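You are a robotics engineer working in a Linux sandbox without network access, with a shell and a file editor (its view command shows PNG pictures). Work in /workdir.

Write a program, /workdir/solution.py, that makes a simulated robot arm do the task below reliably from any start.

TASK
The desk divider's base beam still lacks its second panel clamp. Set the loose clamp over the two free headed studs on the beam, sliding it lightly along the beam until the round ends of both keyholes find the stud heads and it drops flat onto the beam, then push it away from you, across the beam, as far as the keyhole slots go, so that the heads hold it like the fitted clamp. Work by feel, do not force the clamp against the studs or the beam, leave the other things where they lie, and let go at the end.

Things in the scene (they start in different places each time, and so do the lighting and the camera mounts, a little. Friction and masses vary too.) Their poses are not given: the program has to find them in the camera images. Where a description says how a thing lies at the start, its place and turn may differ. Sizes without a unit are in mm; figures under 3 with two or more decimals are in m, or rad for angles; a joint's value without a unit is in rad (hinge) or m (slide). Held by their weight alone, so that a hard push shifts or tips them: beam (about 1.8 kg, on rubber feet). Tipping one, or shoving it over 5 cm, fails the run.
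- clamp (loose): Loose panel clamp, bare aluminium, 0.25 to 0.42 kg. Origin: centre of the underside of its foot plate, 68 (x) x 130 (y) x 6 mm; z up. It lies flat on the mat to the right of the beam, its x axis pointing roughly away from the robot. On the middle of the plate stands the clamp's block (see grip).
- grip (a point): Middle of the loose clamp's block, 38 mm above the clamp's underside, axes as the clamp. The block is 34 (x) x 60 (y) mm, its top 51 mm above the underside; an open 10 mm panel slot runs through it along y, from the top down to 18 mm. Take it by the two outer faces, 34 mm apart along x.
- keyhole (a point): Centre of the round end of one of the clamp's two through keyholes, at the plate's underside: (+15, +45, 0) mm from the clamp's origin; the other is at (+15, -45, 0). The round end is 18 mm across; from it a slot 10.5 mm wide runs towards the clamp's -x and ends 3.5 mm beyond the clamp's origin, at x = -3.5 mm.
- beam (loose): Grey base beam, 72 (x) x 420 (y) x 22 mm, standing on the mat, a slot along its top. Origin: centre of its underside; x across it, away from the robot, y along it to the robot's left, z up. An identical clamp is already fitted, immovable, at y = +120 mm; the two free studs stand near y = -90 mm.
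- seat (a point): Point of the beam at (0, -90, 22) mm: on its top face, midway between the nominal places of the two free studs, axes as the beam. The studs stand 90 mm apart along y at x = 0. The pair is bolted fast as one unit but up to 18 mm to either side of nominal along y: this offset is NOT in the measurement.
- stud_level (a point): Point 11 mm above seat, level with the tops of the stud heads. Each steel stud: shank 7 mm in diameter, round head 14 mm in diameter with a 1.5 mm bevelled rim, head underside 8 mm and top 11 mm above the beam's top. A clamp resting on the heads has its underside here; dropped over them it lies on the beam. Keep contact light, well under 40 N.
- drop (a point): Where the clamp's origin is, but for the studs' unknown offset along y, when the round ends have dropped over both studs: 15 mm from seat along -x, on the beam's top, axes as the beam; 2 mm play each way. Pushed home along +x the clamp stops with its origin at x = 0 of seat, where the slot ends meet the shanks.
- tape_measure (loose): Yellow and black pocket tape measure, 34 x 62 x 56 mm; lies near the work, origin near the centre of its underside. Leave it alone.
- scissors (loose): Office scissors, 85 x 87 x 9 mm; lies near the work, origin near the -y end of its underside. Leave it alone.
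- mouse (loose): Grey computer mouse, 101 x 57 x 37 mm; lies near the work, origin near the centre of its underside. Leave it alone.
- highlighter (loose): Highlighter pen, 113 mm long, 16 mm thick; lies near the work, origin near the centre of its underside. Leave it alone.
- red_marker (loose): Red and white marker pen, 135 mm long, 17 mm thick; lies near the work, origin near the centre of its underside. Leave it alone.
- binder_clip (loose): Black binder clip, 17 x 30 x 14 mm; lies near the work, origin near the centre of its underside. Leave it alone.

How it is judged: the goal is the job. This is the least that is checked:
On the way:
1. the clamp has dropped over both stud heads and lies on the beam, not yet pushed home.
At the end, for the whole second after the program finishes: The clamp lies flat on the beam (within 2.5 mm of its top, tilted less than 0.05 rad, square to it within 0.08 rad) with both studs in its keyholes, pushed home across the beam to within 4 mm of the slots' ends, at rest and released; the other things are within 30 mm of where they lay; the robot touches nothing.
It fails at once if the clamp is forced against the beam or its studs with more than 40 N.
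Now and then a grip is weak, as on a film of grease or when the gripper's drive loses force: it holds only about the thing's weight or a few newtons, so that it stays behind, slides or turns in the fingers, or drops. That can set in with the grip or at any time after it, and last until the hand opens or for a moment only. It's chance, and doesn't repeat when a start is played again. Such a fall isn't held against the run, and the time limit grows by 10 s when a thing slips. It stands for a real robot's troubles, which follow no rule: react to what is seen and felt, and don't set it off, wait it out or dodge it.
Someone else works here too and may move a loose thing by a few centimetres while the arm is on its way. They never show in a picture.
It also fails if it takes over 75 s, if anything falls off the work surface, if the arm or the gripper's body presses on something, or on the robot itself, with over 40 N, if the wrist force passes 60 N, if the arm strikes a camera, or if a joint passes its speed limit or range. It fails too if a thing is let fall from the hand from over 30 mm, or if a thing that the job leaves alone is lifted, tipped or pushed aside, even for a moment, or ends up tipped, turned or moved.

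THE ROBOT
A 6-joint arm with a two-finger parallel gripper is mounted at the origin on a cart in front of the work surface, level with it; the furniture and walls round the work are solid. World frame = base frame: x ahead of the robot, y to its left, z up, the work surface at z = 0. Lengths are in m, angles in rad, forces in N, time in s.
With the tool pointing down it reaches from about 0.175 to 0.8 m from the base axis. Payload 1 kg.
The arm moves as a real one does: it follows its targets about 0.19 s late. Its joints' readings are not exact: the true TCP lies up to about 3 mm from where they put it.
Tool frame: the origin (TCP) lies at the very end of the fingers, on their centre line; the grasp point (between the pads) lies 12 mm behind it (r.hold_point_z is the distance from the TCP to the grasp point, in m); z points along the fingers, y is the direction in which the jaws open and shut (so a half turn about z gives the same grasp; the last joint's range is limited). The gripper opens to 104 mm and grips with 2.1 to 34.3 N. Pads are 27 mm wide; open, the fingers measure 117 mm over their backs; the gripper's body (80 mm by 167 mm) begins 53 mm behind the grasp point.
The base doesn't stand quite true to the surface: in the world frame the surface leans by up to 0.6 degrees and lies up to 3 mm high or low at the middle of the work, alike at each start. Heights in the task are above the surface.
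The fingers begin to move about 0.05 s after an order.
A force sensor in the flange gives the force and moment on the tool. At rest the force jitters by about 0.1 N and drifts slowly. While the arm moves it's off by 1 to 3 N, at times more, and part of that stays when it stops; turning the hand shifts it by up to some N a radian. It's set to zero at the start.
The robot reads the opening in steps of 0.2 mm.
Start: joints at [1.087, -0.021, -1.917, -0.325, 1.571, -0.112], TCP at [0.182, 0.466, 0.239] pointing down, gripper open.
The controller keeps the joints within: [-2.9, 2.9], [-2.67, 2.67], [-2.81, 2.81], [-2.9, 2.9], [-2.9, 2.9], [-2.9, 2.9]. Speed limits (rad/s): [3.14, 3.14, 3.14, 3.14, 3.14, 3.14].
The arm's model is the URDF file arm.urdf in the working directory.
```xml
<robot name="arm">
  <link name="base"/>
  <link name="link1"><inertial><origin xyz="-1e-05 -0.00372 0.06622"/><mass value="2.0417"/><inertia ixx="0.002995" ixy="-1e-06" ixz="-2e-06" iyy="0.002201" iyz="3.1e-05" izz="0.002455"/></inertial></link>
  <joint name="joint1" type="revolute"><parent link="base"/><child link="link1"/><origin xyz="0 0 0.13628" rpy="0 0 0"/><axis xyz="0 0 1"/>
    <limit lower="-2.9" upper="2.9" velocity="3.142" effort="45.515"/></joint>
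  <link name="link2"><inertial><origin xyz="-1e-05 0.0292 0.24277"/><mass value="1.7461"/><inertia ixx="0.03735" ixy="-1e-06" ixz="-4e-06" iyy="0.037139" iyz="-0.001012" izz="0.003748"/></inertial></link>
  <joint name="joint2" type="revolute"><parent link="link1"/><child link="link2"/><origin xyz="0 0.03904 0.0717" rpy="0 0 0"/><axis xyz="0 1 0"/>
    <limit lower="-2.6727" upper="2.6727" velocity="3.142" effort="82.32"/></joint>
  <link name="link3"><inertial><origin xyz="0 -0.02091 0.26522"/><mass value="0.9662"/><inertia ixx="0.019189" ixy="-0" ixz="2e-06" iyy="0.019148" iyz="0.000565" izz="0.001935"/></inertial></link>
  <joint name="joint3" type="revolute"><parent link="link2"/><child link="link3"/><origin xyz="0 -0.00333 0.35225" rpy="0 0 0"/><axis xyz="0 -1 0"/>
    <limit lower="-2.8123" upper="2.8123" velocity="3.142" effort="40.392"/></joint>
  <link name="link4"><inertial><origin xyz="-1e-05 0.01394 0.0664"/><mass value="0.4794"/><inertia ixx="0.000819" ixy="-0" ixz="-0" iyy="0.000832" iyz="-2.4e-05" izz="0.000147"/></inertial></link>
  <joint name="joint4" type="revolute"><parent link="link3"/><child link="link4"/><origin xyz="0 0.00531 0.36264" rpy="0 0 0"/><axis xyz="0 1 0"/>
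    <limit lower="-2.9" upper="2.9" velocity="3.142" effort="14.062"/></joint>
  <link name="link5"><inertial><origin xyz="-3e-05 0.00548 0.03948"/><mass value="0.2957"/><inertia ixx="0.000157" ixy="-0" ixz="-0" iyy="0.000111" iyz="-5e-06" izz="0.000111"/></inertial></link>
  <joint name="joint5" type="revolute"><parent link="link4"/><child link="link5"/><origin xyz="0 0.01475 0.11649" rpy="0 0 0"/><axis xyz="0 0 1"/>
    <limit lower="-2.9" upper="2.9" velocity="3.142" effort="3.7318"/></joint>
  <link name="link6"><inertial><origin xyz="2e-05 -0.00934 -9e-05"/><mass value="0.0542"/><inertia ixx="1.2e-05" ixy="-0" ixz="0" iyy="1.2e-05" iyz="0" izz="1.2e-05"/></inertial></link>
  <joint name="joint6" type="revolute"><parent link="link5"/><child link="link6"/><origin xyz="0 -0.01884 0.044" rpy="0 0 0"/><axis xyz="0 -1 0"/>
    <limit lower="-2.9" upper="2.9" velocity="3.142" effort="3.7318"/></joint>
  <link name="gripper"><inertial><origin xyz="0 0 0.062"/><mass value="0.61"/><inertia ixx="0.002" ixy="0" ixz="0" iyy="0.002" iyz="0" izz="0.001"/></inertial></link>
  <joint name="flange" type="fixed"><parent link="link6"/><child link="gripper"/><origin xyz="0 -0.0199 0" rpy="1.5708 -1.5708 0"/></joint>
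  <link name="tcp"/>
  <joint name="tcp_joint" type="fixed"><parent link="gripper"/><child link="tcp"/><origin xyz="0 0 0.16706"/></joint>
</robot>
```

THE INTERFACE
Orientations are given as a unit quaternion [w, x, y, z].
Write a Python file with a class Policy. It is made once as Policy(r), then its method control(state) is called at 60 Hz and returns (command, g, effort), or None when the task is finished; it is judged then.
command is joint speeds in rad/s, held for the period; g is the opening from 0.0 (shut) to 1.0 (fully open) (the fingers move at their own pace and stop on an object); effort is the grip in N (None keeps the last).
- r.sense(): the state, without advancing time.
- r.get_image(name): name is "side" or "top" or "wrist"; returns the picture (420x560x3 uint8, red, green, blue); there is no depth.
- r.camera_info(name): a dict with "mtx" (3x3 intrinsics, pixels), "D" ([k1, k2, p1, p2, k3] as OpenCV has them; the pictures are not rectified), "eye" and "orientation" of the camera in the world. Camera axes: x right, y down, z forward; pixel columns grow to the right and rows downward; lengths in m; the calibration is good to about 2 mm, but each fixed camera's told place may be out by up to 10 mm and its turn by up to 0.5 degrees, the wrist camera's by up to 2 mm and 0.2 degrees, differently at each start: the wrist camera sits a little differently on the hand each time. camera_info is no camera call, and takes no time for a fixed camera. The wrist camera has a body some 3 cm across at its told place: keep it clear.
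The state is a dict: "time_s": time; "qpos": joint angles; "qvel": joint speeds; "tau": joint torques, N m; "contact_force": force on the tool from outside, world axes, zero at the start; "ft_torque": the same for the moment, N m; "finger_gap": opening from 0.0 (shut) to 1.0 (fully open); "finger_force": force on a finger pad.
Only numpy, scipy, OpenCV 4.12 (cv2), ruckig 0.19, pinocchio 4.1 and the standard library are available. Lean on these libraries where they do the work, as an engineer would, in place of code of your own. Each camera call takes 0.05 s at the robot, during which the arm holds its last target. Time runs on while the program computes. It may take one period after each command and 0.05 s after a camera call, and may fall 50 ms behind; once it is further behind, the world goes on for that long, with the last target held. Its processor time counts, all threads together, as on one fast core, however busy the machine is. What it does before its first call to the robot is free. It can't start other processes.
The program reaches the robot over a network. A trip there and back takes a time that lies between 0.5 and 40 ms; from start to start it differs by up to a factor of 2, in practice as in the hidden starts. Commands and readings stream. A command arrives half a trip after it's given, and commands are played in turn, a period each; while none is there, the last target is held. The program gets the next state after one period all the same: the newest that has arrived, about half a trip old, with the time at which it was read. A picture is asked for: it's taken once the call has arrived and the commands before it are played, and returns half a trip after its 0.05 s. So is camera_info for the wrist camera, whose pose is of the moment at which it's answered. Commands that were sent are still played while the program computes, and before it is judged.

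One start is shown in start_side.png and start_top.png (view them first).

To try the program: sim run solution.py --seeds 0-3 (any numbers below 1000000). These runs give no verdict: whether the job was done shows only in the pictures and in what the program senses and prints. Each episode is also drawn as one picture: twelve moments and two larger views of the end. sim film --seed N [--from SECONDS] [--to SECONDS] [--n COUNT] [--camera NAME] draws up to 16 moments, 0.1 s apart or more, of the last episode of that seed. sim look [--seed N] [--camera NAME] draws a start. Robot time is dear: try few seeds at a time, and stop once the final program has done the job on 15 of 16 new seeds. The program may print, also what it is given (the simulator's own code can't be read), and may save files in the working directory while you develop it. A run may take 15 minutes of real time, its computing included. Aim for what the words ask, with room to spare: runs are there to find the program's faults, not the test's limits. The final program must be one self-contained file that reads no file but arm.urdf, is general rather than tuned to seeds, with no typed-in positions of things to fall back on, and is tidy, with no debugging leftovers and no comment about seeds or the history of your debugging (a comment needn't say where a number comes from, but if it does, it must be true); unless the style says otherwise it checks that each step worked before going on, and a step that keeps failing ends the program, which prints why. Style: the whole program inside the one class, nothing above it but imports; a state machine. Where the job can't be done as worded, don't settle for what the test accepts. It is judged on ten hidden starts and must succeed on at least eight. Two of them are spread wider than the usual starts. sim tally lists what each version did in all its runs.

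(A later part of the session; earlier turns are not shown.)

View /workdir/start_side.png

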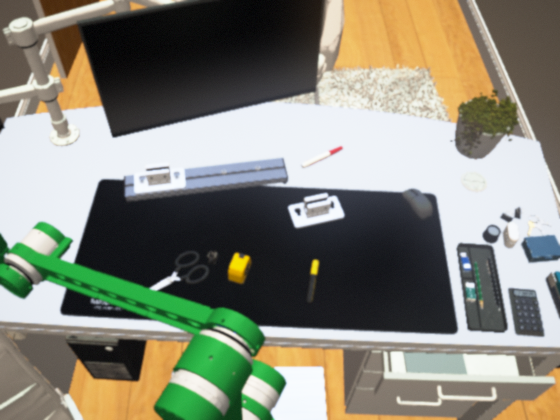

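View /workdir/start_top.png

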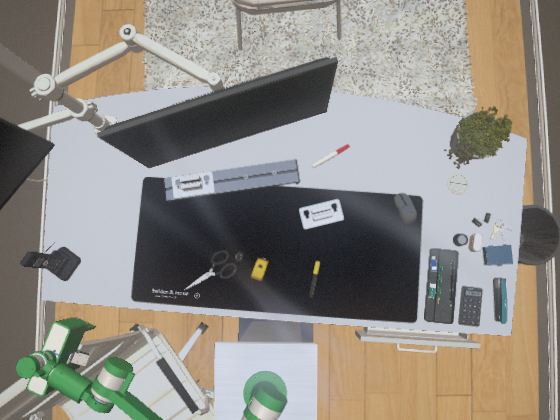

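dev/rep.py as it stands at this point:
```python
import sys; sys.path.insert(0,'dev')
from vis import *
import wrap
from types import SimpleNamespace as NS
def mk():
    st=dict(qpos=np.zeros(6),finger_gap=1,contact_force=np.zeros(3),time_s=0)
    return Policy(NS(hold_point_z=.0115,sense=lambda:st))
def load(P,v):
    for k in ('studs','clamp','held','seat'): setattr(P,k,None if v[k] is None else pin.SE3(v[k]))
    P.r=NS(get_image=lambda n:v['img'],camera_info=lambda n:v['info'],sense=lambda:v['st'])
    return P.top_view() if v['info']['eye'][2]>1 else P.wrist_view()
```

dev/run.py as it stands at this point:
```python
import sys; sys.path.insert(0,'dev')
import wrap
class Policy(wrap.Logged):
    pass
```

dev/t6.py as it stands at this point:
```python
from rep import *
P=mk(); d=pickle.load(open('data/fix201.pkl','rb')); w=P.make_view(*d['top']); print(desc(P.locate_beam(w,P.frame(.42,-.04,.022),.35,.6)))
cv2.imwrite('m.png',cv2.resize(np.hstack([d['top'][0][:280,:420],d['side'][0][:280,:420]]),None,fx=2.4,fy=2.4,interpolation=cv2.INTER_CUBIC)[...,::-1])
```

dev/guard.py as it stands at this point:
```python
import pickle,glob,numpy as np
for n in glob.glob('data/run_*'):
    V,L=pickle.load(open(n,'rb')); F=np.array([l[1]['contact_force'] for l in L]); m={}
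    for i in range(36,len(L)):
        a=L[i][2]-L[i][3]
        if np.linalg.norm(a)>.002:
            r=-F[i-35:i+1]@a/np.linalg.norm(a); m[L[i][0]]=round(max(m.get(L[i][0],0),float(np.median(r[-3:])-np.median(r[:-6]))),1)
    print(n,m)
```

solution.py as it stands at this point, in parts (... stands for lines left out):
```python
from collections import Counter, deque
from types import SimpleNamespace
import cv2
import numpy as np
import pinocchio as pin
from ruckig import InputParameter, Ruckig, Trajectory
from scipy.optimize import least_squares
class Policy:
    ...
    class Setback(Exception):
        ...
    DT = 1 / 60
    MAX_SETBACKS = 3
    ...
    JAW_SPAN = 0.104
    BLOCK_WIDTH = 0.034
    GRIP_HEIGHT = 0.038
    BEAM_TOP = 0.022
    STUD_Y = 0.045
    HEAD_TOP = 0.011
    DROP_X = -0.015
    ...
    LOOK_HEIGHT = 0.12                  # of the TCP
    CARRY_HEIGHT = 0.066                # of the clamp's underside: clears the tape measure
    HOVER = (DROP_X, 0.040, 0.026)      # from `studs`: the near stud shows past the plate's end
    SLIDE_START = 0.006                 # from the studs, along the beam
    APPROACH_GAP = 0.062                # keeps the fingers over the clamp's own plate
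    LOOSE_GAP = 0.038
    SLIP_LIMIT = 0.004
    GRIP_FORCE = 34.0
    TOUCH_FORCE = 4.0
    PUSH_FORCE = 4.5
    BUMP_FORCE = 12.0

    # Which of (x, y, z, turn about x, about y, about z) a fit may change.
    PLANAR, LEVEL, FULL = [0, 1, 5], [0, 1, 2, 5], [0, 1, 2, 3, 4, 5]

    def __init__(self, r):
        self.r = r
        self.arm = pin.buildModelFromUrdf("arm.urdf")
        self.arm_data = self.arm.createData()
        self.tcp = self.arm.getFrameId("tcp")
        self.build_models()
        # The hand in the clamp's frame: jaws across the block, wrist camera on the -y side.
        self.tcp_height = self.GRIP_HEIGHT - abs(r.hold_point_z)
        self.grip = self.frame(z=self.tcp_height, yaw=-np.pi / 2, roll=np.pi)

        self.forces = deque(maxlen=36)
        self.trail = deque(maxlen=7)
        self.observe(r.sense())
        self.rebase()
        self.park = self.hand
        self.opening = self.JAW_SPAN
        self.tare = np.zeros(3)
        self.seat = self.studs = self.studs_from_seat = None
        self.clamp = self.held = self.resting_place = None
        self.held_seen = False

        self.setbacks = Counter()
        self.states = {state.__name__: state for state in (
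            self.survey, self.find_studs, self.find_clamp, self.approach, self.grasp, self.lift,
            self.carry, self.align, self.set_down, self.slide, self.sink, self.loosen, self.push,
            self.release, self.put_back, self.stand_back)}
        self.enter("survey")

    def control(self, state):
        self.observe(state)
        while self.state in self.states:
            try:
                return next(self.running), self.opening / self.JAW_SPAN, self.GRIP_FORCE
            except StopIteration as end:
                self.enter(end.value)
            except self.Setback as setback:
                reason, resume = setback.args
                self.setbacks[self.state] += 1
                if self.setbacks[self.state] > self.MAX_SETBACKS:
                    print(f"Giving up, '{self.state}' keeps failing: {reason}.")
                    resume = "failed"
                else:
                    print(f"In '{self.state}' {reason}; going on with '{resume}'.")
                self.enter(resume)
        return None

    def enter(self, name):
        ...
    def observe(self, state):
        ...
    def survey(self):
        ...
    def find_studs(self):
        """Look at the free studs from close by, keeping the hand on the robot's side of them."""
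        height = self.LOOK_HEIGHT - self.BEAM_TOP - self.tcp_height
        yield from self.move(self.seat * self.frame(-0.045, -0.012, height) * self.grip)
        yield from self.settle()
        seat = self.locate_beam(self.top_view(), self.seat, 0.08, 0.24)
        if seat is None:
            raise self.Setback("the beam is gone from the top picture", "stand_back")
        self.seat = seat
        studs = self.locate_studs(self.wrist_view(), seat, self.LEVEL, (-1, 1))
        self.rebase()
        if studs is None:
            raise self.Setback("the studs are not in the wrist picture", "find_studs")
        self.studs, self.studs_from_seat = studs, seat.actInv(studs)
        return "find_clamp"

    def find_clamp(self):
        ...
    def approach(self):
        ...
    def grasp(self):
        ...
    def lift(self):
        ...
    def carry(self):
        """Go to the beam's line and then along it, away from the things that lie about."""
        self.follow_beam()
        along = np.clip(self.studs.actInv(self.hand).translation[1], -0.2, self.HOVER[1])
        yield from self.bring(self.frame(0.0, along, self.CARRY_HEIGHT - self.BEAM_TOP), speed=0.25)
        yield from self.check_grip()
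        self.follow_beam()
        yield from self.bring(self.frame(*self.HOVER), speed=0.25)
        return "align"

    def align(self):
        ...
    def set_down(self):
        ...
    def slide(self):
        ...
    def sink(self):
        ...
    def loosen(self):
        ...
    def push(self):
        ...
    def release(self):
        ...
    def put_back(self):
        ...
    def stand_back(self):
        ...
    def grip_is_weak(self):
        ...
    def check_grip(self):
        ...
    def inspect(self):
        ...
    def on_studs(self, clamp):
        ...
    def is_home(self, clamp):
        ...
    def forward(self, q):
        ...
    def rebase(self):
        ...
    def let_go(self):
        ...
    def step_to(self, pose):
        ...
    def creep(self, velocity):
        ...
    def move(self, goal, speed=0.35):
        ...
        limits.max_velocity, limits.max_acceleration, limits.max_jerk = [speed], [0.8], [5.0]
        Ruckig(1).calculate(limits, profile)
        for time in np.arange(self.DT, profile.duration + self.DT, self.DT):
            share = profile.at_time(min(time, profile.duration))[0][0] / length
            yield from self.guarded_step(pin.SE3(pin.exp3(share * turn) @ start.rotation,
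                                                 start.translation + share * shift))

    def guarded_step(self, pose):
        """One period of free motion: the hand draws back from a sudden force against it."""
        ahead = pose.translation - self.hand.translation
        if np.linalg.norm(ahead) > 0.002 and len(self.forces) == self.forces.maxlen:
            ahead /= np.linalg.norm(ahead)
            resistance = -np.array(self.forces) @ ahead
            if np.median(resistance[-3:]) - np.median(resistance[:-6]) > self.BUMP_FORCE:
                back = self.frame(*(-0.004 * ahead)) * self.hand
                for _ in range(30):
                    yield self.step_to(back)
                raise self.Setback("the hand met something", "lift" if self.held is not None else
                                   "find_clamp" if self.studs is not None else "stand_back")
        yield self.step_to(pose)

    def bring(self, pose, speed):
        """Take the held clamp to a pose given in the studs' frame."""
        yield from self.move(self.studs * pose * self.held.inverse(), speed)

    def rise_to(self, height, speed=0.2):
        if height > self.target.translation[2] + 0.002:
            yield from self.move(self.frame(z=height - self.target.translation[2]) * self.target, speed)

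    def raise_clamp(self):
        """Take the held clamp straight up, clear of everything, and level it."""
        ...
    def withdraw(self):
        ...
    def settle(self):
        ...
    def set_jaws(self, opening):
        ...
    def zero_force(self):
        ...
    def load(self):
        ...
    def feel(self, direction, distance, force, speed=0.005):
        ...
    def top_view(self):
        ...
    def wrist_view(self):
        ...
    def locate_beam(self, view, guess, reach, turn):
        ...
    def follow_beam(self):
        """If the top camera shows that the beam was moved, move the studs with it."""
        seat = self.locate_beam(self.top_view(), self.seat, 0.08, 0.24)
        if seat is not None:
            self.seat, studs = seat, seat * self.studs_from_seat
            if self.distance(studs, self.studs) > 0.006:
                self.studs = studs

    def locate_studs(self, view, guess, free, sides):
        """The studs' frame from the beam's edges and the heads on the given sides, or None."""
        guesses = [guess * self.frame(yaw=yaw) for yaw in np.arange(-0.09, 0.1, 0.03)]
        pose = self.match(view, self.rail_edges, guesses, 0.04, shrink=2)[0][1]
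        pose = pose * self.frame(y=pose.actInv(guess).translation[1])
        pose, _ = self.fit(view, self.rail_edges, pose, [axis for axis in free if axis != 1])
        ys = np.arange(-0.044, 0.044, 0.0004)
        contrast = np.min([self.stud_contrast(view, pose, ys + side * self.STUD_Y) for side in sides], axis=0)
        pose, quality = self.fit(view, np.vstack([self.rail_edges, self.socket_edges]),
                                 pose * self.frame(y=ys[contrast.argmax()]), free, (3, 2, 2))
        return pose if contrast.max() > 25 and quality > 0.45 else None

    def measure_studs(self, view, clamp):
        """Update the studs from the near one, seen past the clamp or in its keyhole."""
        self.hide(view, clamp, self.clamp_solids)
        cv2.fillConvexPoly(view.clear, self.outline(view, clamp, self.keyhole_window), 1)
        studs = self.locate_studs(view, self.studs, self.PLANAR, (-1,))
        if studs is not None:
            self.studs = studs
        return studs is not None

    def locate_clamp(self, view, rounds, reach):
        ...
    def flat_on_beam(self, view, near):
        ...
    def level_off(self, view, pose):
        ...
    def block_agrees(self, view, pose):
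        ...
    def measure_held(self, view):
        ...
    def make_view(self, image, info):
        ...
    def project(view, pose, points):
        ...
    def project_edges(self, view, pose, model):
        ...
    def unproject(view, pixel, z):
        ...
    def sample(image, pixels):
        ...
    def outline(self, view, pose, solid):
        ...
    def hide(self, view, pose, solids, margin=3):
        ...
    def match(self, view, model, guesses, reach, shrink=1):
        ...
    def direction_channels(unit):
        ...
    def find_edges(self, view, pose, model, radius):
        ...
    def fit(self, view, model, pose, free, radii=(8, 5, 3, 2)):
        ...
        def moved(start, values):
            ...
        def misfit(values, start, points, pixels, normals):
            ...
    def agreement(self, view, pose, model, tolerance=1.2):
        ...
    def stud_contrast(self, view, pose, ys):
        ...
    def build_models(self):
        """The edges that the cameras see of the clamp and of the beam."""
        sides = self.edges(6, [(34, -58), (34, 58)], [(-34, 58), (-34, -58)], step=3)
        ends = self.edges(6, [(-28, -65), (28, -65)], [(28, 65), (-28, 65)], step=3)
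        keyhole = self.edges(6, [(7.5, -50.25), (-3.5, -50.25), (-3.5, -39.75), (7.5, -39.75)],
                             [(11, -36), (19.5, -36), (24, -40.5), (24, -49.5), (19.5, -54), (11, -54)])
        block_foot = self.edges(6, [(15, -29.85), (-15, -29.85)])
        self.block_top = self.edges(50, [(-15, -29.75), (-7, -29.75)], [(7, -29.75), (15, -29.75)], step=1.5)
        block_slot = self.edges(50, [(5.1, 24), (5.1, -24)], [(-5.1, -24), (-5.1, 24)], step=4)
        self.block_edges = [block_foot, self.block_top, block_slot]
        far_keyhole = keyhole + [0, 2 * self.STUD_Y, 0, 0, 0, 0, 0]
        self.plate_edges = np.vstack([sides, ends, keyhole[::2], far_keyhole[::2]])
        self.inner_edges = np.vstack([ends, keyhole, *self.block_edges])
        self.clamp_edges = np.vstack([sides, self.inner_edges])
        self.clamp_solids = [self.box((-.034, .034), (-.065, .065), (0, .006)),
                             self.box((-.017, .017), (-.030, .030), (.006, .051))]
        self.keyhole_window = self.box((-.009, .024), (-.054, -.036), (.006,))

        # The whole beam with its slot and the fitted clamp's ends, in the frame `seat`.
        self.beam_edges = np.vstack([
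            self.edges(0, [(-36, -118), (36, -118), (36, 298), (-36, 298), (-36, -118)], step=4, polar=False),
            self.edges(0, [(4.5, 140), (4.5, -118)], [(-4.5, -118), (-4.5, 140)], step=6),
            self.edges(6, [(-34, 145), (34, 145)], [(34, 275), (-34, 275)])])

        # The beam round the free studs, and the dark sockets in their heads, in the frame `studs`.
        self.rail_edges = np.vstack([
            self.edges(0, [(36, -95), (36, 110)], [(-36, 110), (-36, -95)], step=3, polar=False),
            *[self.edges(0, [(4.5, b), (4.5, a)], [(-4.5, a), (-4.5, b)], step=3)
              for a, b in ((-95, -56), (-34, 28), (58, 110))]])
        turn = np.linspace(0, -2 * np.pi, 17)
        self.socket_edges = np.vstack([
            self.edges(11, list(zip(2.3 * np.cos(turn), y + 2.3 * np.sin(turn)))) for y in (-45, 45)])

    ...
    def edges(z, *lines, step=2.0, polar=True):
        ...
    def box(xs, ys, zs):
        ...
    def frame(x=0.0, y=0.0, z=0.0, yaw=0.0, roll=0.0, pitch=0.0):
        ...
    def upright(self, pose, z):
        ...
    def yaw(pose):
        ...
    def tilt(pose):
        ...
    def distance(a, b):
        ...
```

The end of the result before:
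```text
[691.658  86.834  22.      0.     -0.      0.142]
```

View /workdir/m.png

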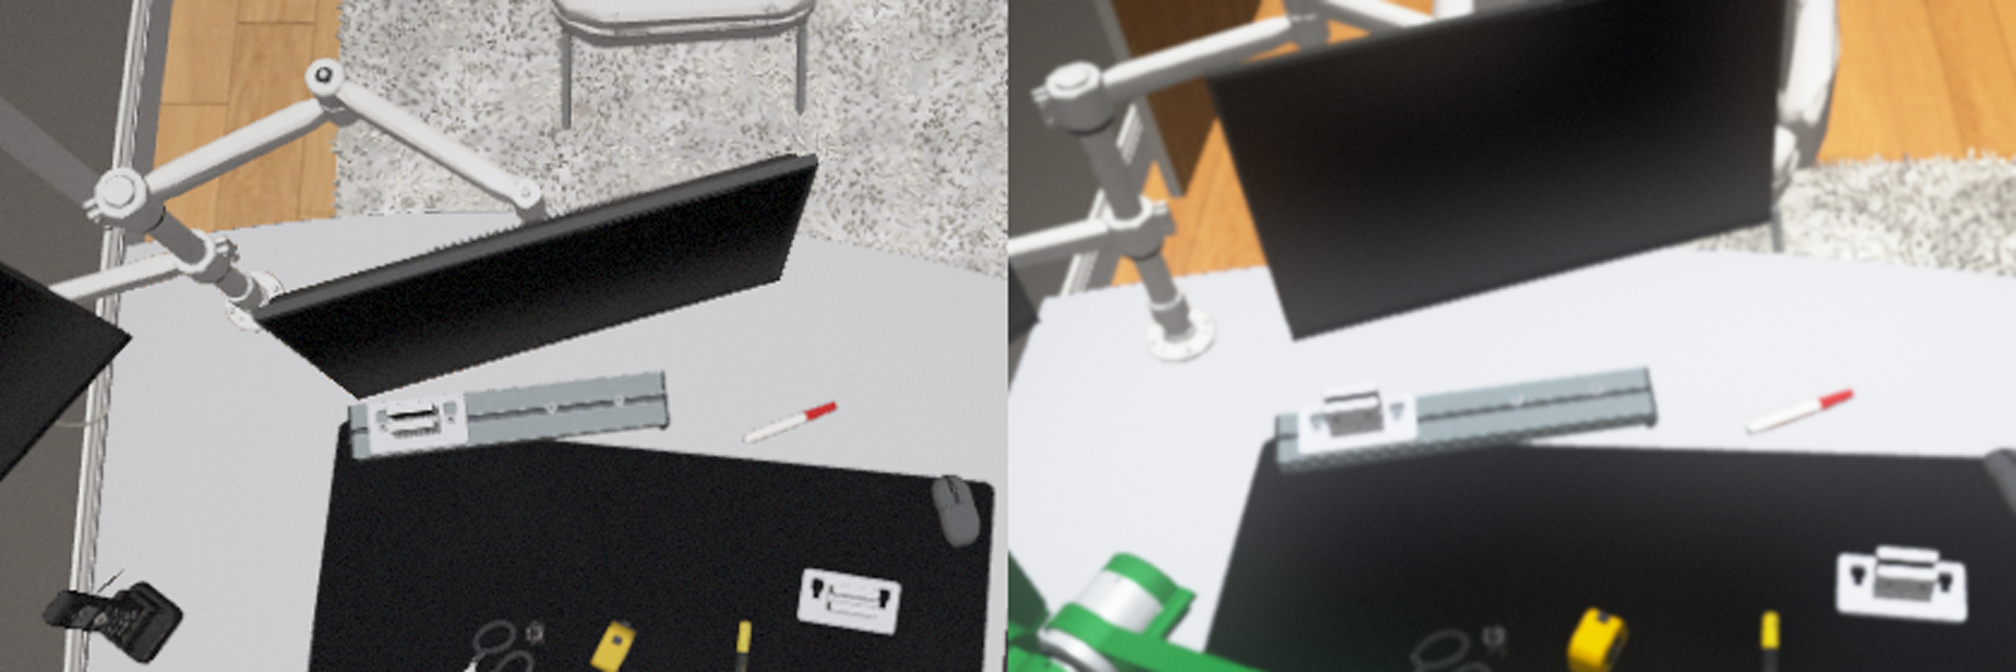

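```bash
cd /workdir; cat > dev/t7.py <<'E'
from rep import *
P=mk()
# monitor corners: refine projected guesses in each fixed picture, triangulate, average
def ray(w,uv):
    u=cv2.undistortPoints(np.array([[uv]],float),w.mtx,w.dist)[0,0]; v=w.pose.rotation@[*u,1]; return w.pose.translation,v/np.linalg.norm(v)
def corner(w,X,side):
    p=P.project(w,P.frame(),np.array([X]))[0]; x0,y0=(p-16).astype(int)
    g=cv2.resize(w.grey[y0:y0+32,x0:x0+32],None,fx=4,fy=4,interpolation=cv2.INTER_CUBIC); m=(g<(np.percentile(g,5)+np.percentile(g,95))/2).astype('u1')
    n,l=cv2.connectedComponents(m); k=np.bincount(l[0][l[0]>0]).argmax(); yy,xx=np.nonzero(l==k); i=(yy+side*xx).argmax()
    return np.array([x0+(xx[i]+.5)/4-.5,y0+(yy[i]+.5)/4-.5])
for X,side in (((.662,.326,.165),-.2),((.835,-.176,.15),.7)):
    R=[]
    for i in range(16):
        d=pickle.load(open(f'data/fix{i}.pkl','rb')); A=0;B=0
        for n in('top','side'):
            w=P.make_view(*d[n]); e,v=ray(w,corner(w,X,side)); M=np.eye(3)-np.outer(v,v);A=A+M;B=B+M@e
        R.append(np.linalg.solve(A,B))
    print(np.median(R,0),np.std(R,0))
o=[]
for n in sorted(glob.glob('data/ex_*')):
    b,k,ims,log=pickle.load(open(n,'rb'))
    idx={'42676073':6,'42777047':15,'44834357':0}[n[8:16]]; d=pickle.load(open(f'data/fix{idx}.pkl','rb'))
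    for im,H in ((ims[1][5],P.forward(ims[1][3]['qpos'])),(d['top'][0],P.forward(log[0][0]['qpos']))):
        w=P.make_view(im,d['side' if im is ims[1][5] else 'top'][1]); c=P.project(w,H,np.array([[0,0,-.09]]))[0].astype(int)
        im=cv2.copyMakeBorder(im,60,60,60,60,0)[c[1]:c[1]+120,c[0]:c[0]+120]; im=cv2.resize(im,None,fx=6,fy=6,interpolation=cv2.INTER_CUBIC)
        for z,col in((-.065,(255,0,0)),(-.105,(255,255,0)),(-.167,(255,0,255))):
            p=(P.project(w,H,P.box((-.04,.04),(-.083,.083),(z,))[[0,1,3,2]])-c+60.5)*6; cv2.polylines(im,[p.astype('i4')],True,col,1)
        o.append(im)
cv2.imwrite('m.png',np.vstack([np.hstack(o[0::2]),np.hstack(o[1::2])])[...,::-1])
E
python3 dev/t7.py
```

View /workdir/m.png

```text
[0.669 0.335 0.157] [0.009 0.007 0.016]
[ 0.845 -0.177  0.122] [0.012 0.007 0.021]
```

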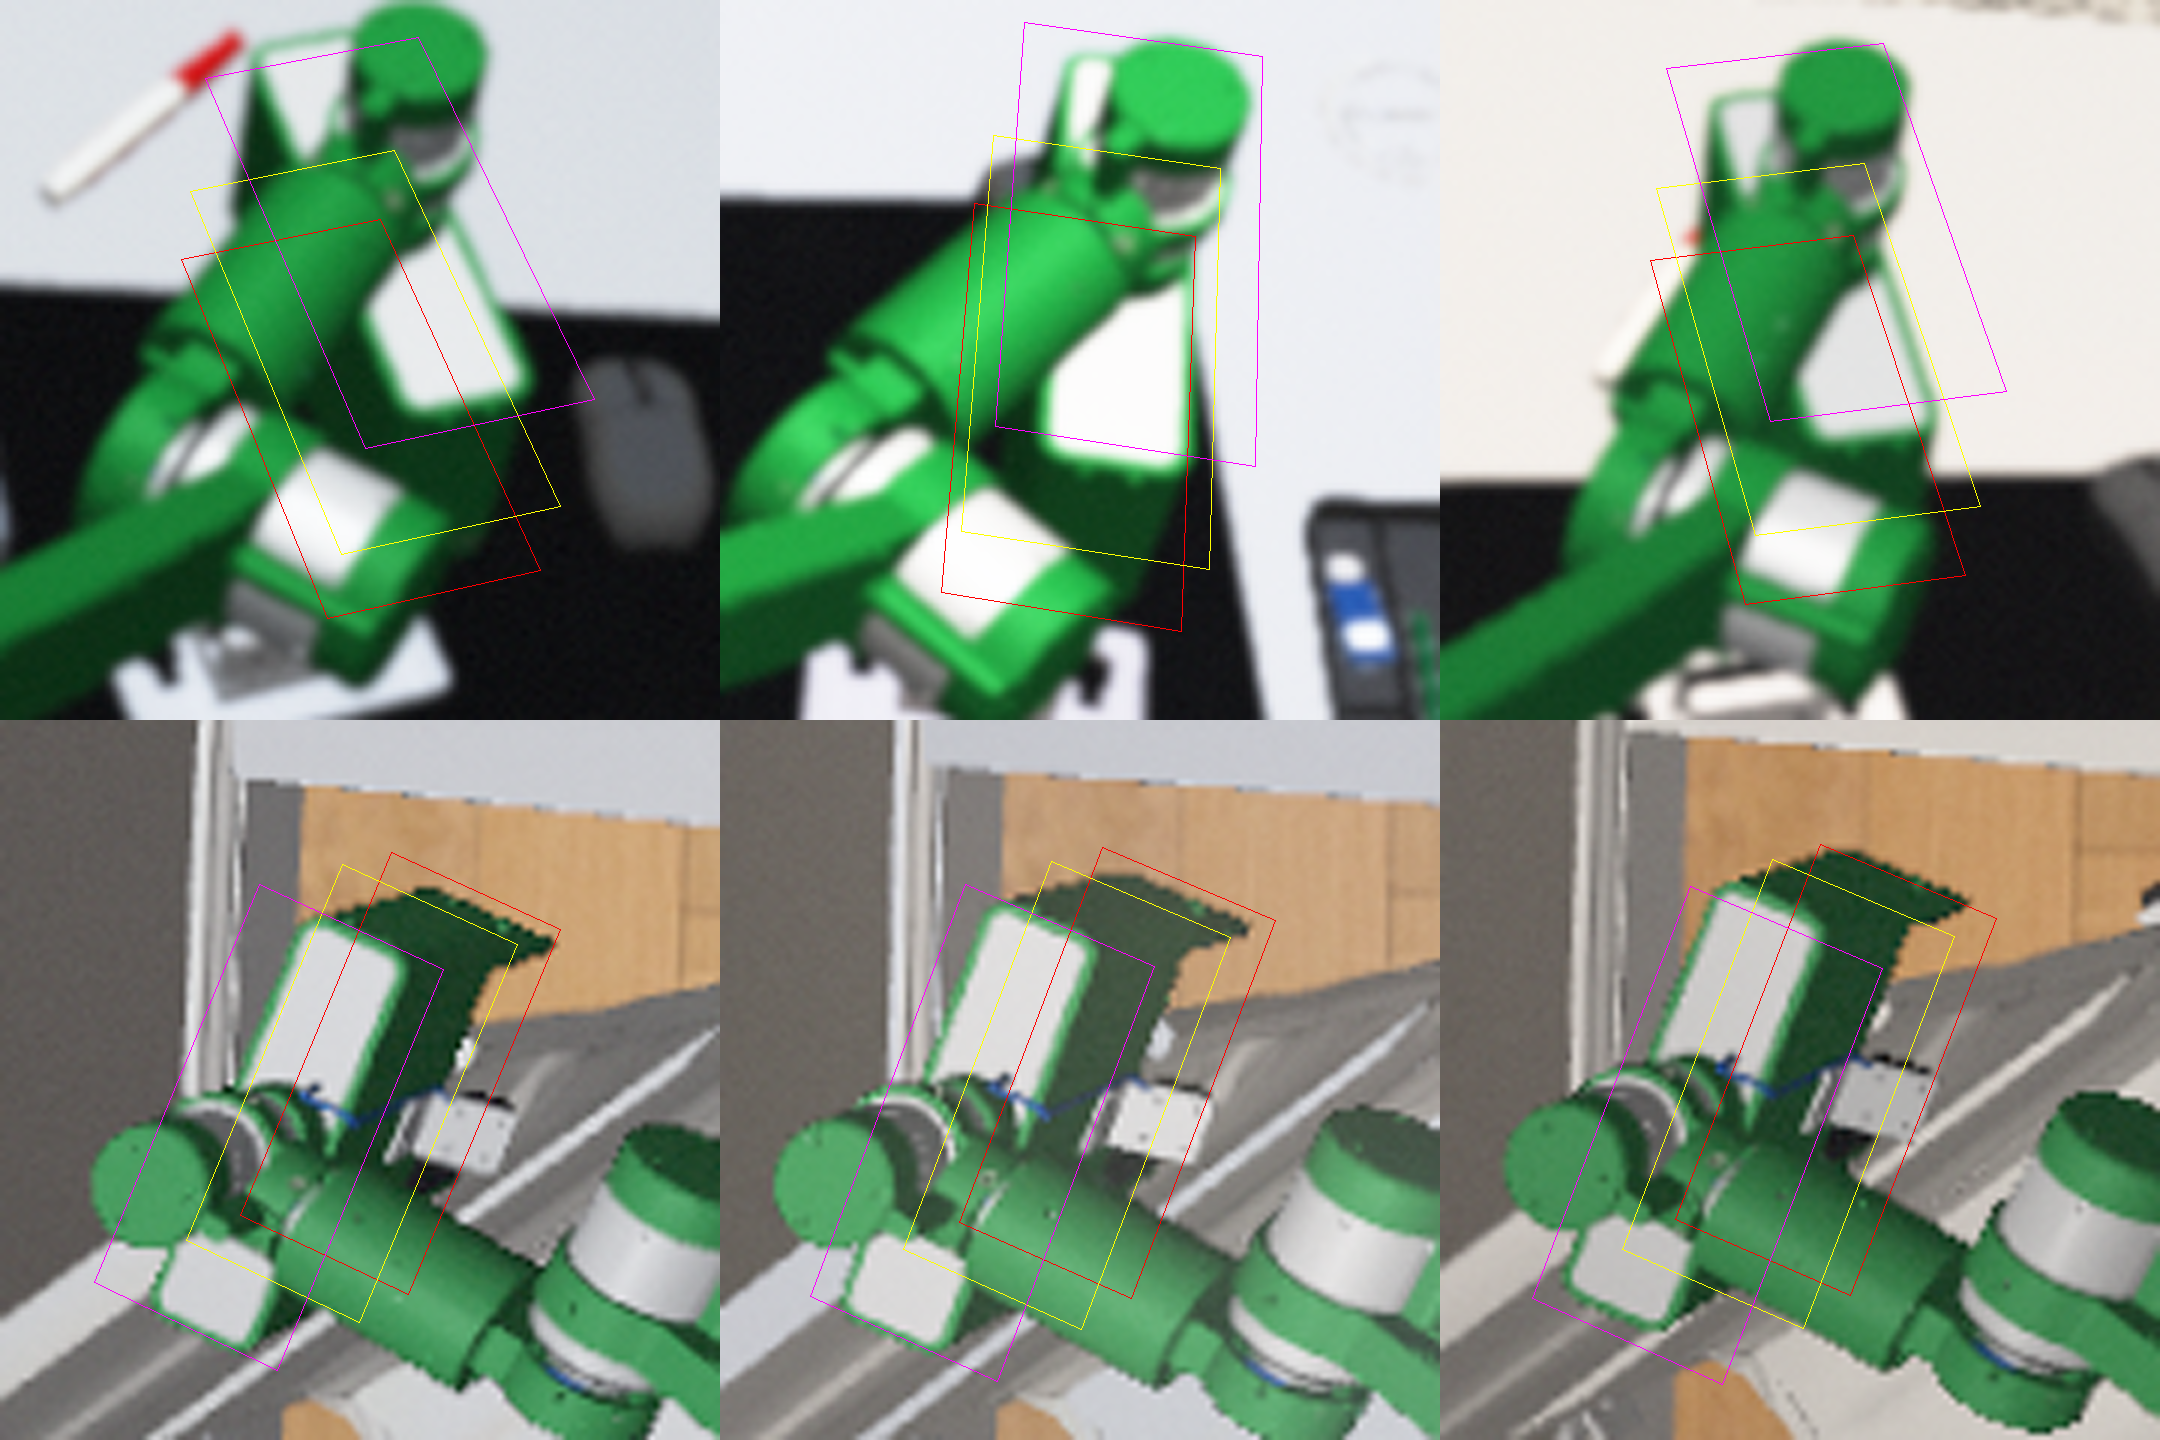

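```bash
cd /workdir; for s in $(seq 300 539); do p=$(sim look --seed $s --camera top | sed 's/picture: //'); mv $p looks/$s.png; done
cat > dev/t8.py <<'E'
from rep import *
import os
P=mk(); img0,c=pickle.load(open('data/fix201.pkl','rb'))['top']
sift=cv2.SIFT_create(); 
def corners(im):
    g=cv2.GaussianBlur(im.mean(2).astype('f4'),(0,0),1)
    return g
mask=np.zeros((420,560),'u1'); mask[150:345,25:135]=255; mask[150:345,425:540]=255; mask[275:320,135:425]=255
mask[95:150,430:540]=255
g0=corners(img0); out=[]
for f in sorted(os.listdir('looks'),key=lambda f:int(f[:-4]))+['../start_top.png']:
    im=cv2.imread('looks/'+f)[...,::-1].copy(); g=corners(im); W=np.eye(2,3,dtype='f4')
    try:
        for sg in (8,3,1): _,W=cv2.findTransformECC(cv2.GaussianBlur(g,(0,0),sg),cv2.GaussianBlur(g0,(0,0),sg),W,cv2.MOTION_AFFINE,(3,40,1e-4),mask,1)
    except cv2.error: print('ecc',f); continue
    al=cv2.warpAffine(im,W,(560,420)); w=P.make_view(al,c); T=P.locate_beam(w,P.frame(.42,-.04,.022),.35,.6)
    if T is None: print('none',f); continue
    k=(T*P.frame(.085,.025)).translation; clear=.669+(.335-k[1])*.344-k[0]
    P.hide(w,T,[P.box((-.036, .036), (-.12, .30), (0,))], margin=1)
    s,K=P.match(w,P.plate_edges,[P.frame(.42,-.04,yaw=y) for y in np.arange(-1.4,1.41,.1)],.45)[0]
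    out.append((clear*1e3,f,desc(T)[[0,1,5]],round(s,2),desc(K)[[0,1,5]]))
out.sort(key=lambda o:o[0])
for o in out[:16]: print('%.0f'%o[0],*o[1:])
A=np.array([[*o[2],o[3],*o[4]] for o in out]); print(len(A)); print(np.percentile(A,[0,1,5,50,95,99,100],axis=0))
E
python3 dev/t8.py
```

```text
-38 333.png [666.822 180.025   0.03 ] 0.92 [ 557.65  -142.465    0.5  ]
-22 459.png [658.898 157.567   0.158] 0.93 [ 509.653 -159.597    0.8  ]
-20 437.png [670.584 117.02    0.036] 0.94 [ 455.947 -192.838    0.7  ]
11 501.png [670.91   25.992   0.018] 0.94 [ 411.579 -206.51     0.3  ]
12 ../start_top.png [664.395  41.61    0.151] 0.93 [ 548.212 -152.354    0.2  ]
32 491.png [635.135  67.789   0.139] 0.94 [ 475.43  -202.139   -0.1  ]
45 440.png [616.406  84.658   0.099] 0.94 [ 457.037 -234.682    0.7  ]
46 515.png [622.942  65.134   0.141] 0.93 [ 508.585 -120.987    0.6  ]
57 496.png [601.851  92.424   0.133] 0.95 [ 407.168 -287.018   -0.4  ]
59 500.png [631.418   0.594   0.108] 0.93 [ 413.707 -293.386    0.2  ]
66 317.png [617.086  23.173   0.093] 0.94 [ 439.852 -315.71     0.7  ]
68 336.png [619.413  11.124   0.124] 0.93 [ 549.224 -187.894    0.9  ]
76 47.png [580.049 101.509   0.004] 0.94 [ 393.344 -242.152    0.2  ]
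76 489.png [587.132  81.254  -0.041] 0.93 [ 500.457 -295.563   -0.4  ]
80 428.png [577.247  96.961   0.09 ] 0.95 [ 503.127 -156.509    0.1  ]
81 462.png [575.928  99.137   0.086] 0.94 [ 558.95  -187.718    0.2  ]
289
[[ 465.069  -78.573   -0.16     0.92   310.445 -387.62    -0.6  ]
 [ 472.733  -56.109   -0.157    0.92   346.838 -383.518   -0.512]
 [ 483.98   -33.798   -0.133    0.93   365.726 -356.533   -0.4  ]
 [ 534.463   53.941    0.022    0.94   458.047 -247.826    0.2  ]
 [ 586.642  107.946    0.146    0.95   550.006 -139.244    0.8  ]
 [ 664.686  159.853    0.158    0.95   566.865 -119.23     1.012]
 [ 670.91   203.975    0.16     0.96   573.683  -95.999    1.2  ]]
```

```bash
cd /workdir; python3 - <<'E'
s=open('solution.py').read()
def rep(a,b):
    global s
    assert s.count(a)==1,a
    s=s.replace(a,b)
a=s.index("    def guarded_step("); b=s.index("    def bring(")
s=s[:a]+'''    def guarded_step(self, pose):
        """One period of free motion: the hand draws back from a sudden force against it."""
        ahead = pose.translation - self.hand.translation
        if np.linalg.norm(ahead) > 0.002 and len(self.forces) == self.forces.maxlen:
            forces = np.array(self.forces)
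            jolt = np.median(forces[-3:], axis=0) - np.median(forces[:-6], axis=0)
            if np.linalg.norm(jolt) > self.BUMP_FORCE and jolt @ ahead < 0:
                away = jolt / np.linalg.norm(jolt) - ahead / np.linalg.norm(ahead)
                back = self.frame(*(0.005 * away)) * self.hand
                for _ in range(30):
                    yield self.step_to(back)
                self.bumps += 1
                if self.bumps > 1:
                    raise self.Setback("the hand has met something twice, so its way is blocked", "failed")
                raise self.Setback("the hand met something", "lift" if self.held is not None else
                                   "find_clamp" if self.studs is not None else "stand_back")
        yield self.step_to(pose)

'''+s[b:]
rep('''        self.setbacks = Counter()
''','''        self.setbacks = Counter()
        self.bumps = 0
''')
rep('''                if self.setbacks[self.state] > self.MAX_SETBACKS:
''','''                if resume == "failed" or self.setbacks[self.state] > self.MAX_SETBACKS:
''')
rep('''        yield from self.bring(self.frame(*self.HOVER), speed=0.25)
''','''        # Slowly enough to stop gently, should the furniture overhang the beam.
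        yield from self.bring(self.frame(*self.HOVER), speed=0.12)
''')
open('solution.py','w').write(s)
E
cat > dev/guard.py <<'E'
import pickle,glob,numpy as np
for n in glob.glob('data/run_*'):
    V,L=pickle.load(open(n,'rb')); F=np.array([l[1]['contact_force'] for l in L]); m={}
    for i in range(36,len(L)):
        a=L[i][2]-L[i][3]
        j=np.median(F[i-2:i+1],0)-np.median(F[i-35:i-5],0)
        if np.linalg.norm(a)>.002 and j@a<0: m[L[i][0]]=round(max(m.get(L[i][0],0),float(np.linalg.norm(j))),1)
    print(n[9:14],{k:v for k,v in m.items() if v>5})
E
python3 dev/guard.py; sim run dev/run.py --seeds 201,501 | cut -c1-170
```

```text
44312 {'find_studs': 5.3, 'lift': 5.9, 'carry': 6.1, 'push': 6.5}
42000 {'lift': 9.4}
42777 {'lift': 6.2}
44282 {}
44834 {'find_studs': 6.4, 'lift': 7.2}
42076 {'find_studs': 5.7, 'lift': 5.5}
44580 {'find_studs': 5.8}
42063 {'find_clamp': 6.9, 'lift': 8.9, 'put_back': 6.9}
43310 {'find_clamp': 9.4, 'lift': 6.4, 'carry': 10.9, 'set_down': 9.9, 'slide': 9.4, 'put_back': 5.2}
42676 {'lift': 6.6, 'carry': 6.8}
41892 {'find_studs': 6.0, 'lift': 7.1}
seed 201: ran (19.2 s, 1.32 s of it while the program computed)
  peaks (forces smoothed over 0.04 s; joint_speed as a share of its limit): {'wrist_N': 22.77, 'joint_speed': 0.32}
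  printed:
    data/run_41257278.pkl
    0.0 survey || studs None || clamp None
    0.2 find_studs || studs None || clamp None
    4.3 find_clamp || studs 696.7 68.5 15.9 | 0.000 -0.000 0.144 || clamp -300.5 -314.2 -15.9 | 0.000 0.000 -0.244
    6.7 approach || studs 696.7 68.5 15.9 | 0.000 -0.000 0.144 || clamp -299.8 -321.4 -15.5 | 0.000 0.000 -0.274
    9.4 grasp || studs 696.7 68.5 15.9 | 0.000 -0.000 0.144 || clamp -299.8 -321.3 -15.8 | 0.000 0.000 -0.273
    9.8 lift || studs 696.7 68.5 15.9 | 0.000 -0.000 0.144 || clamp held 0.0 0.0 0.0 | 0.000 -0.000 0.000 at -299.6 -321.3 -15.8 | -0.000 -0.000 -0.273
    11.3 carry || studs 696.7 68.5 15.9 | 0.000 -0.000 0.144 || clamp held 0.1 -0.0 -0.1 | -0.000 -0.000 -0.004 at -299.5 -321.1 49.8 | 0.000 0.000 -0.277
    In 'carry' the hand met something; going on with 'lift'.
    15.6 lift || studs 696.7 68.5 15.9 | 0.000 -0.000 0.144 || clamp held 0.1 -0.0 -0.1 | -0.000 -0.000 -0.004 at -11.3 -150.5 38.2 | -0.003 0.005 -0.008
    16.8 carry || studs 696.7 68.5 15.9 | 0.000 -0.000 0.144 || clamp held 0.1 -0.0 -0.1 | -0.000 -0.000 -0.004 at -11.0 -150.2 50.2 | 0.000 -0.000 -0.008
    Giving up, 'carry' keeps failing: the hand has met something twice, so its way is blocked.
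    17.9 failed || studs 696.7 68.5 15.9 | 0.000 -0.000 0.144 || clamp held 0.1 -0.0 -0.1 | -0.000 -0.000 -0.004 at -12.7 -152.7 48.4 | -0.003 0.003 0.004
seed 501: ran (30.87 s, 1.61 s of it while the program computed)
  peaks (forces smoothed over 0.04 s; joint_speed as a share of its limit): {'wrist_N': 6.96, 'joint_speed': 0.32}
  printed:
    data/run_44331589.pkl
    0.0 survey || studs None || clamp None
    0.2 find_studs || studs None || clamp None
    4.4 find_clamp || studs 675.8 24.2 16.6 | 0.000 -0.000 0.015 || clamp -276.2 -234.7 -16.6 | 0.000 -0.000 0.285
    6.5 approach || studs 675.8 24.2 16.6 | 0.000 -0.000 0.015 || clamp -262.8 -240.0 -14.2 | 0.000 -0.000 0.243
    9.2 grasp || studs 675.8 24.2 16.6 | 0.000 -0.000 0.015 || clamp -262.5 -240.1 -14.2 | 0.000 -0.000 0.243
    9.5 lift || studs 675.8 24.2 16.6 | 0.000 -0.000 0.015 || clamp held 0.0 0.0 0.0 | 0.000 -0.000 0.000 at -262.2 -239.8 -14.1 | -0.000 -0.000 0.244
    11.1 carry || studs 675.8 24.2 16.6 | 0.000 -0.000 0.015 || clamp held -0.5 -0.1 -0.4 | -0.000 -0.000 -0.003 at -262.7 -239.7 48.8 | 0.000 -0.000 0.242
    16.0 align || studs 675.8 24.2 16.6 | 0.000 -0.000 0.015 || clamp held -0.5 -0.1 -0.4 | -0.000 -0.000 -0.003 at -14.2 36.2 28.4 | 0.002 -0.003 0.006
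    16.6 set_down || studs 675.1 22.0 16.6 | 0.000 -0.000 0.015 || clamp held -0.5 -0.1 -0.4 | -0.000 -0.000 -0.003 at -14.3 42.4 26.1 | -0.000 -0.000 0.001
    18.1 slide || studs 675.1 22.0 16.6 | 0.000 -0.000 0.015 || clamp held -0.5 -0.1 -0.4 | -0.000 -0.000 -0.003 at -13.5 6.0 15.8 | -0.000 -0.005 -0.001
    20.3 sink || studs 675.1 22.0 16.6 | 0.000 -0.000 0.015 || clamp held -0.5 -0.1 -0.4 | -0.000 -0.000 -0.003 at -15.3 1.0 13.3 | -0.000 0.001 0.002
    22.2 loosen || studs 675.1 22.0 16.6 | 0.000 -0.000 0.015 || clamp -13.6 -0.1 6.4 | 0.001 -0.005 0.002
    22.8 push || studs 675.4 23.1 16.6 | 0.000 -0.000 0.014 || clamp -13.5 -0.1 0.0 | 0.000 0.000 -0.010
    27.7 release || studs 675.3 23.2 16.6 | 0.000 -0.000 0.012 || clamp 1.5 0.1 0.0 | 0.000 0.000 -0.005
    The clamp is home and released.
    29.4 done || studs 675.2 23.0 16.6 | 0.000 -0.000 0.015 || clamp 1.8 0.1 0.0 | 0.000 0.000 -0.007
seed 201 drawn, picture: /workdir/pics/film_53_201.png
seed 501 drawn, picture: /workdir/pics/film_53_501.png
2 run
```

```bash
cd /workdir; cat > dev/t9.py <<'E'
from rep import *
P=mk(); o=[]
for n in ('41257278','44331589'):
    V,L=pickle.load(open(f'data/run_{n}.pkl','rb')); W=[v for v in V if v['info']['eye'][2]<1]
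    for v in [W[0]]+[v for v in W if v['state']=='align']:
        w=load(P,v)
        if v is W[0]: T=P.locate_studs(w,P.seat,P.LEVEL,(-1,1))
        else: P.measure_studs(w,P.hand*P.held); T=P.studs
        print(desc(T)); o.append(draw(v['img'],w,[(T,np.vstack([P.rail_edges,P.socket_edges]))],3)[:1150,330:1030])
cv2.imwrite('m.png',np.hstack(o)[...,::-1])
E
python3 dev/t9.py
```

View /workdir/m.png

```text
[696.688  68.496  15.909   0.     -0.      0.144]
[675.774  24.167  16.625   0.     -0.      0.015]
[675.094  22.047  16.625   0.     -0.      0.015]
```

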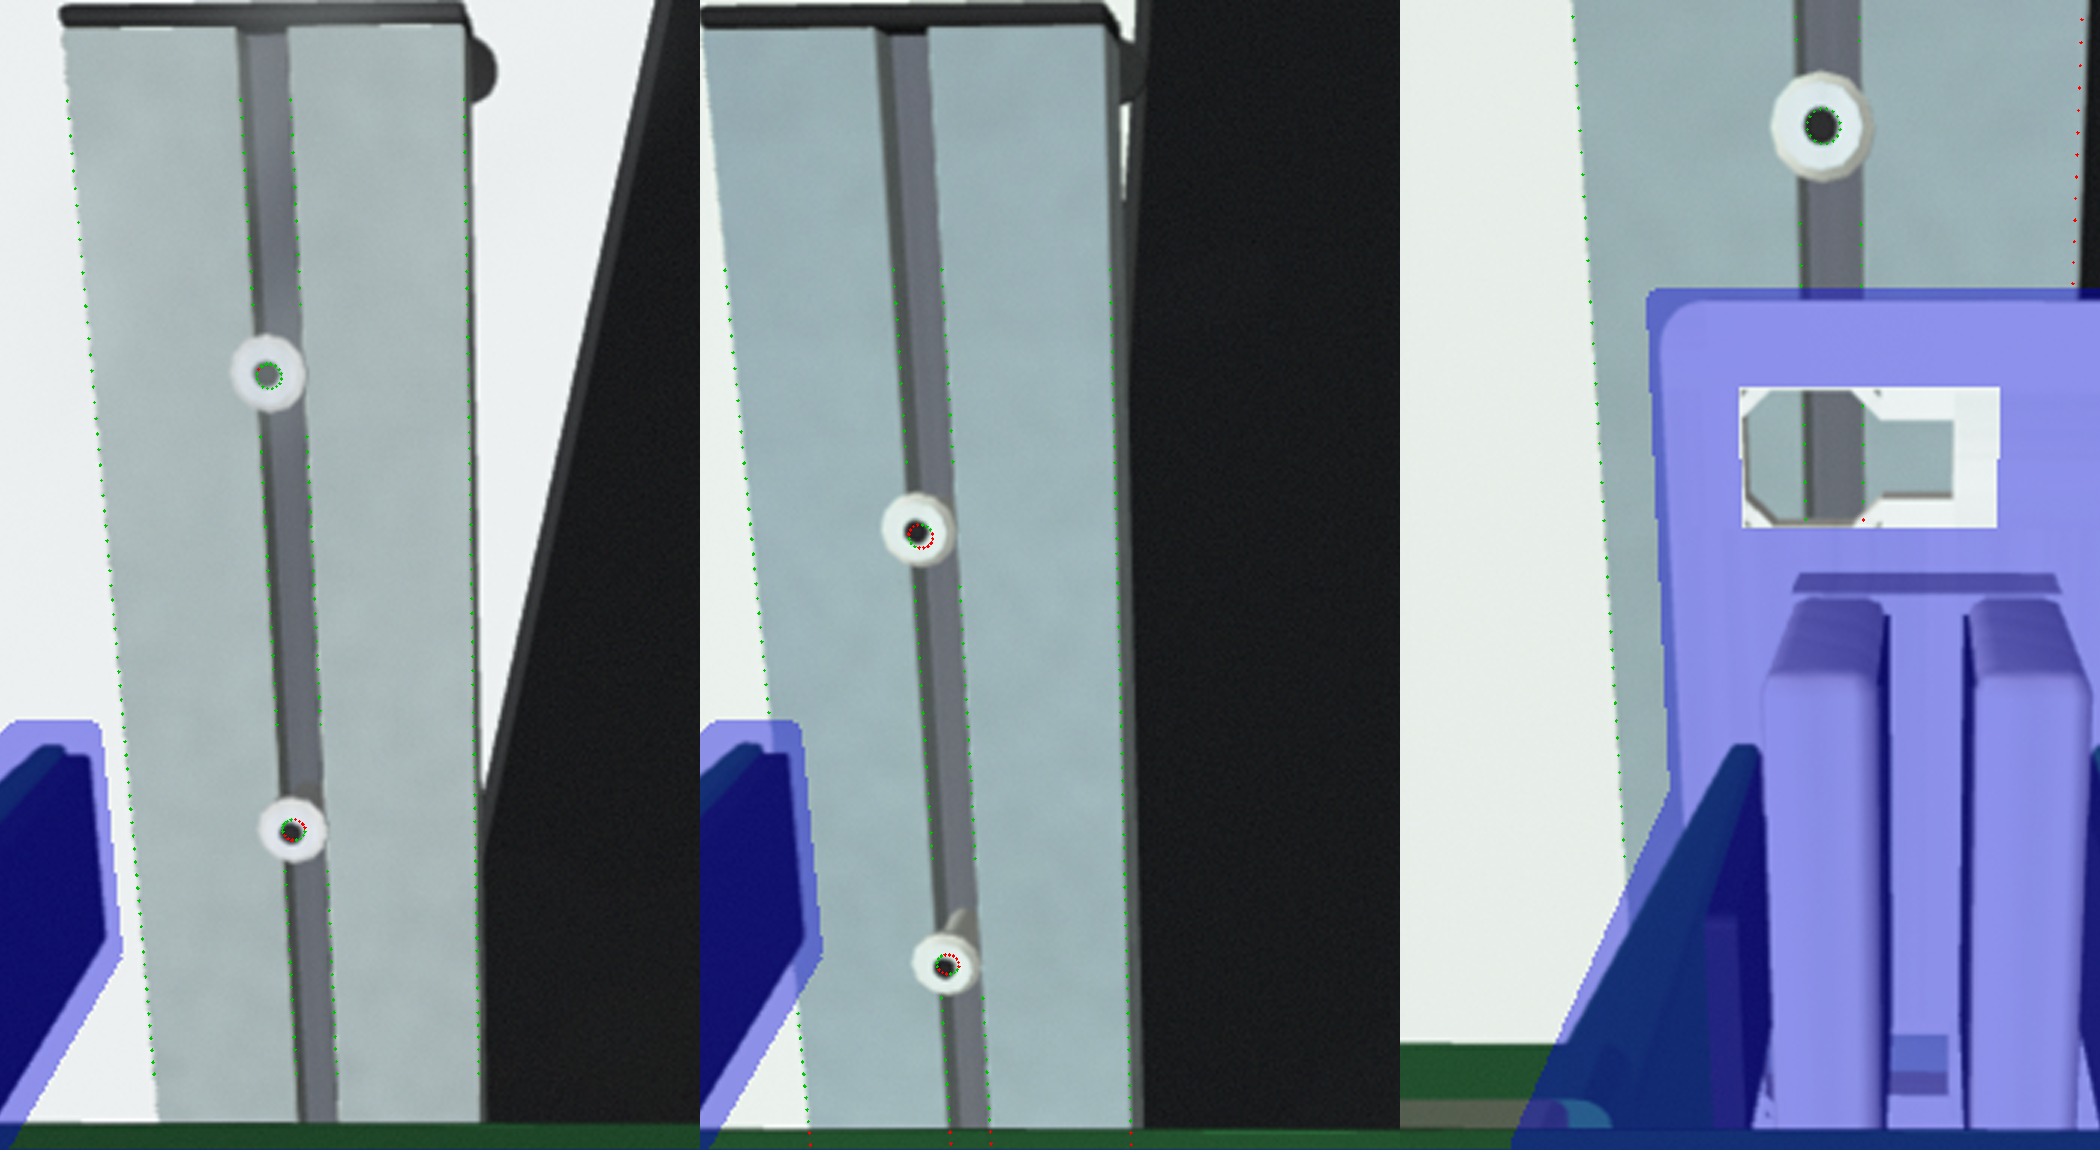

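```bash
cd /workdir; python3 - <<'E'
s=open('solution.py').read()
def rep(a,b):
    global s
    assert s.count(a)==1,a
    s=s.replace(a,b)
a=s.index("    def locate_studs("); b=s.index("    def measure_studs(")
s=s[:a]+'''    def locate_studs(self, view, guess, both):
        """The studs' frame from the beam's edges and both heads or only the near one, or None."""
        guesses = [guess * self.frame(yaw=yaw) for yaw in np.arange(-0.09, 0.1, 0.03)]
        pose = self.match(view, self.rail_edges, guesses, 0.04, shrink=2)[0][1]
        pose = pose * self.frame(y=pose.actInv(guess).translation[1])
        pose, _ = self.fit(view, self.rail_edges, pose, self.ACROSS)
        ys = np.arange(-0.044, 0.044, 0.0004)
        contrast = self.stud_contrast(view, pose, ys - self.STUD_Y)
        if both:
            contrast = np.minimum(contrast, self.stud_contrast(view, pose, ys + self.STUD_Y))
        pose = pose * self.frame(y=ys[contrast.argmax()])
        if both:    # Their spacing gives the height; the beam's seeming width varies with its background.
            pose, _ = self.fit(view, self.socket_edges, pose, self.LEVEL, (3, 3, 2))
        model = np.vstack([self.rail_edges, self.socket_edges])
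        pose, quality = self.fit(view, model, pose, self.PLANAR, (3, 2, 2))
        return pose if contrast.max() > 25 and quality > 0.45 else None

'''+s[b:]
rep("seat, self.LEVEL, (-1, 1))","seat, both=True)")
rep("self.studs, self.PLANAR, (-1,))","self.studs, both=False)")
rep("    PLANAR, LEVEL, FULL = [0, 1, 5],","    ACROSS, PLANAR, LEVEL, FULL = [0, 5], [0, 1, 5],")
rep("np.linspace(0, -2 * np.pi, 17)","np.linspace(0, -2 * np.pi, 41)")
open('solution.py','w').write(s)
E
cat > dev/t9.py <<'E'
from rep import *
P=mk()
for n in sorted(glob.glob('data/run_*')):
    V,L=pickle.load(open(n,'rb')); W=[v for v in V if v['info']['eye'][2]<1]
    w=load(P,W[0]); T=P.locate_studs(w,P.seat,True); r=''
    S=[l for l in L if l[0]=='slide']; A=[v for v in W if v['state']=='align']
    if S and A:
        w=load(P,A[-1]); P.studs=T if P.distance(T,P.studs)<.01 else P.studs; P.measure_studs(w,P.hand*P.held); r='align-look %s'%desc(T.actInv(P.studs))[[0,1,5]]
        i=[k for k in range(1,len(L)) if L[k][0]=='slide' and L[k-1][0]!='slide'][-1]
        r+=' felt heads at %.1f'%(1e3*T.actInv(P.forward(L[i][1]['qpos'])*P.held).translation[2])
    print(n[9:14],desc(T)[[0,1,2,5]],r)
E
python3 dev/t9.py
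```

```text
41257 [696.362  67.857  18.919   0.145] 
41892 [568.943  39.628  20.883   0.079] align-look [-0.167 -0.063  0.   ] felt heads at 11.8
42000 [525.185  29.794  22.198  -0.116] align-look [-0.166 -0.046  0.001] felt heads at 11.6
42063 [565.873  78.934  20.895   0.141] align-look [-0.262 -0.085  0.001] felt heads at 11.6
42076 [523.388 -41.625  22.442   0.117] 
42676 [504.064  -5.239  22.977   0.128] align-look [-0.273 -0.545 -0.001] felt heads at 11.1
42777 [556.074  67.961  23.228  -0.146] align-look [-0.232  0.012  0.002] felt heads at 11.2
43310 [525.764  72.662  21.342  -0.131] align-look [  0.007 -14.337   0.002] felt heads at 11.8
44282 [584.832 -20.282  22.368  -0.085] align-look [ 0.04  -0.191  0.001] felt heads at 11.1
44312 [500.903  39.595  22.137  -0.022] align-look [-0.107 -0.061  0.002] felt heads at 11.3
44331 [675.164  22.376  21.334   0.014] align-look [-0.712  0.086  0.012] felt heads at 11.1
44580 [550.071 -17.369  20.454  -0.131] align-look [-0.035 -0.166  0.001] felt heads at 11.3
44834 [539.805  77.69   22.455  -0.153] align-look [-0.258  0.039  0.002] felt heads at 11.4
```

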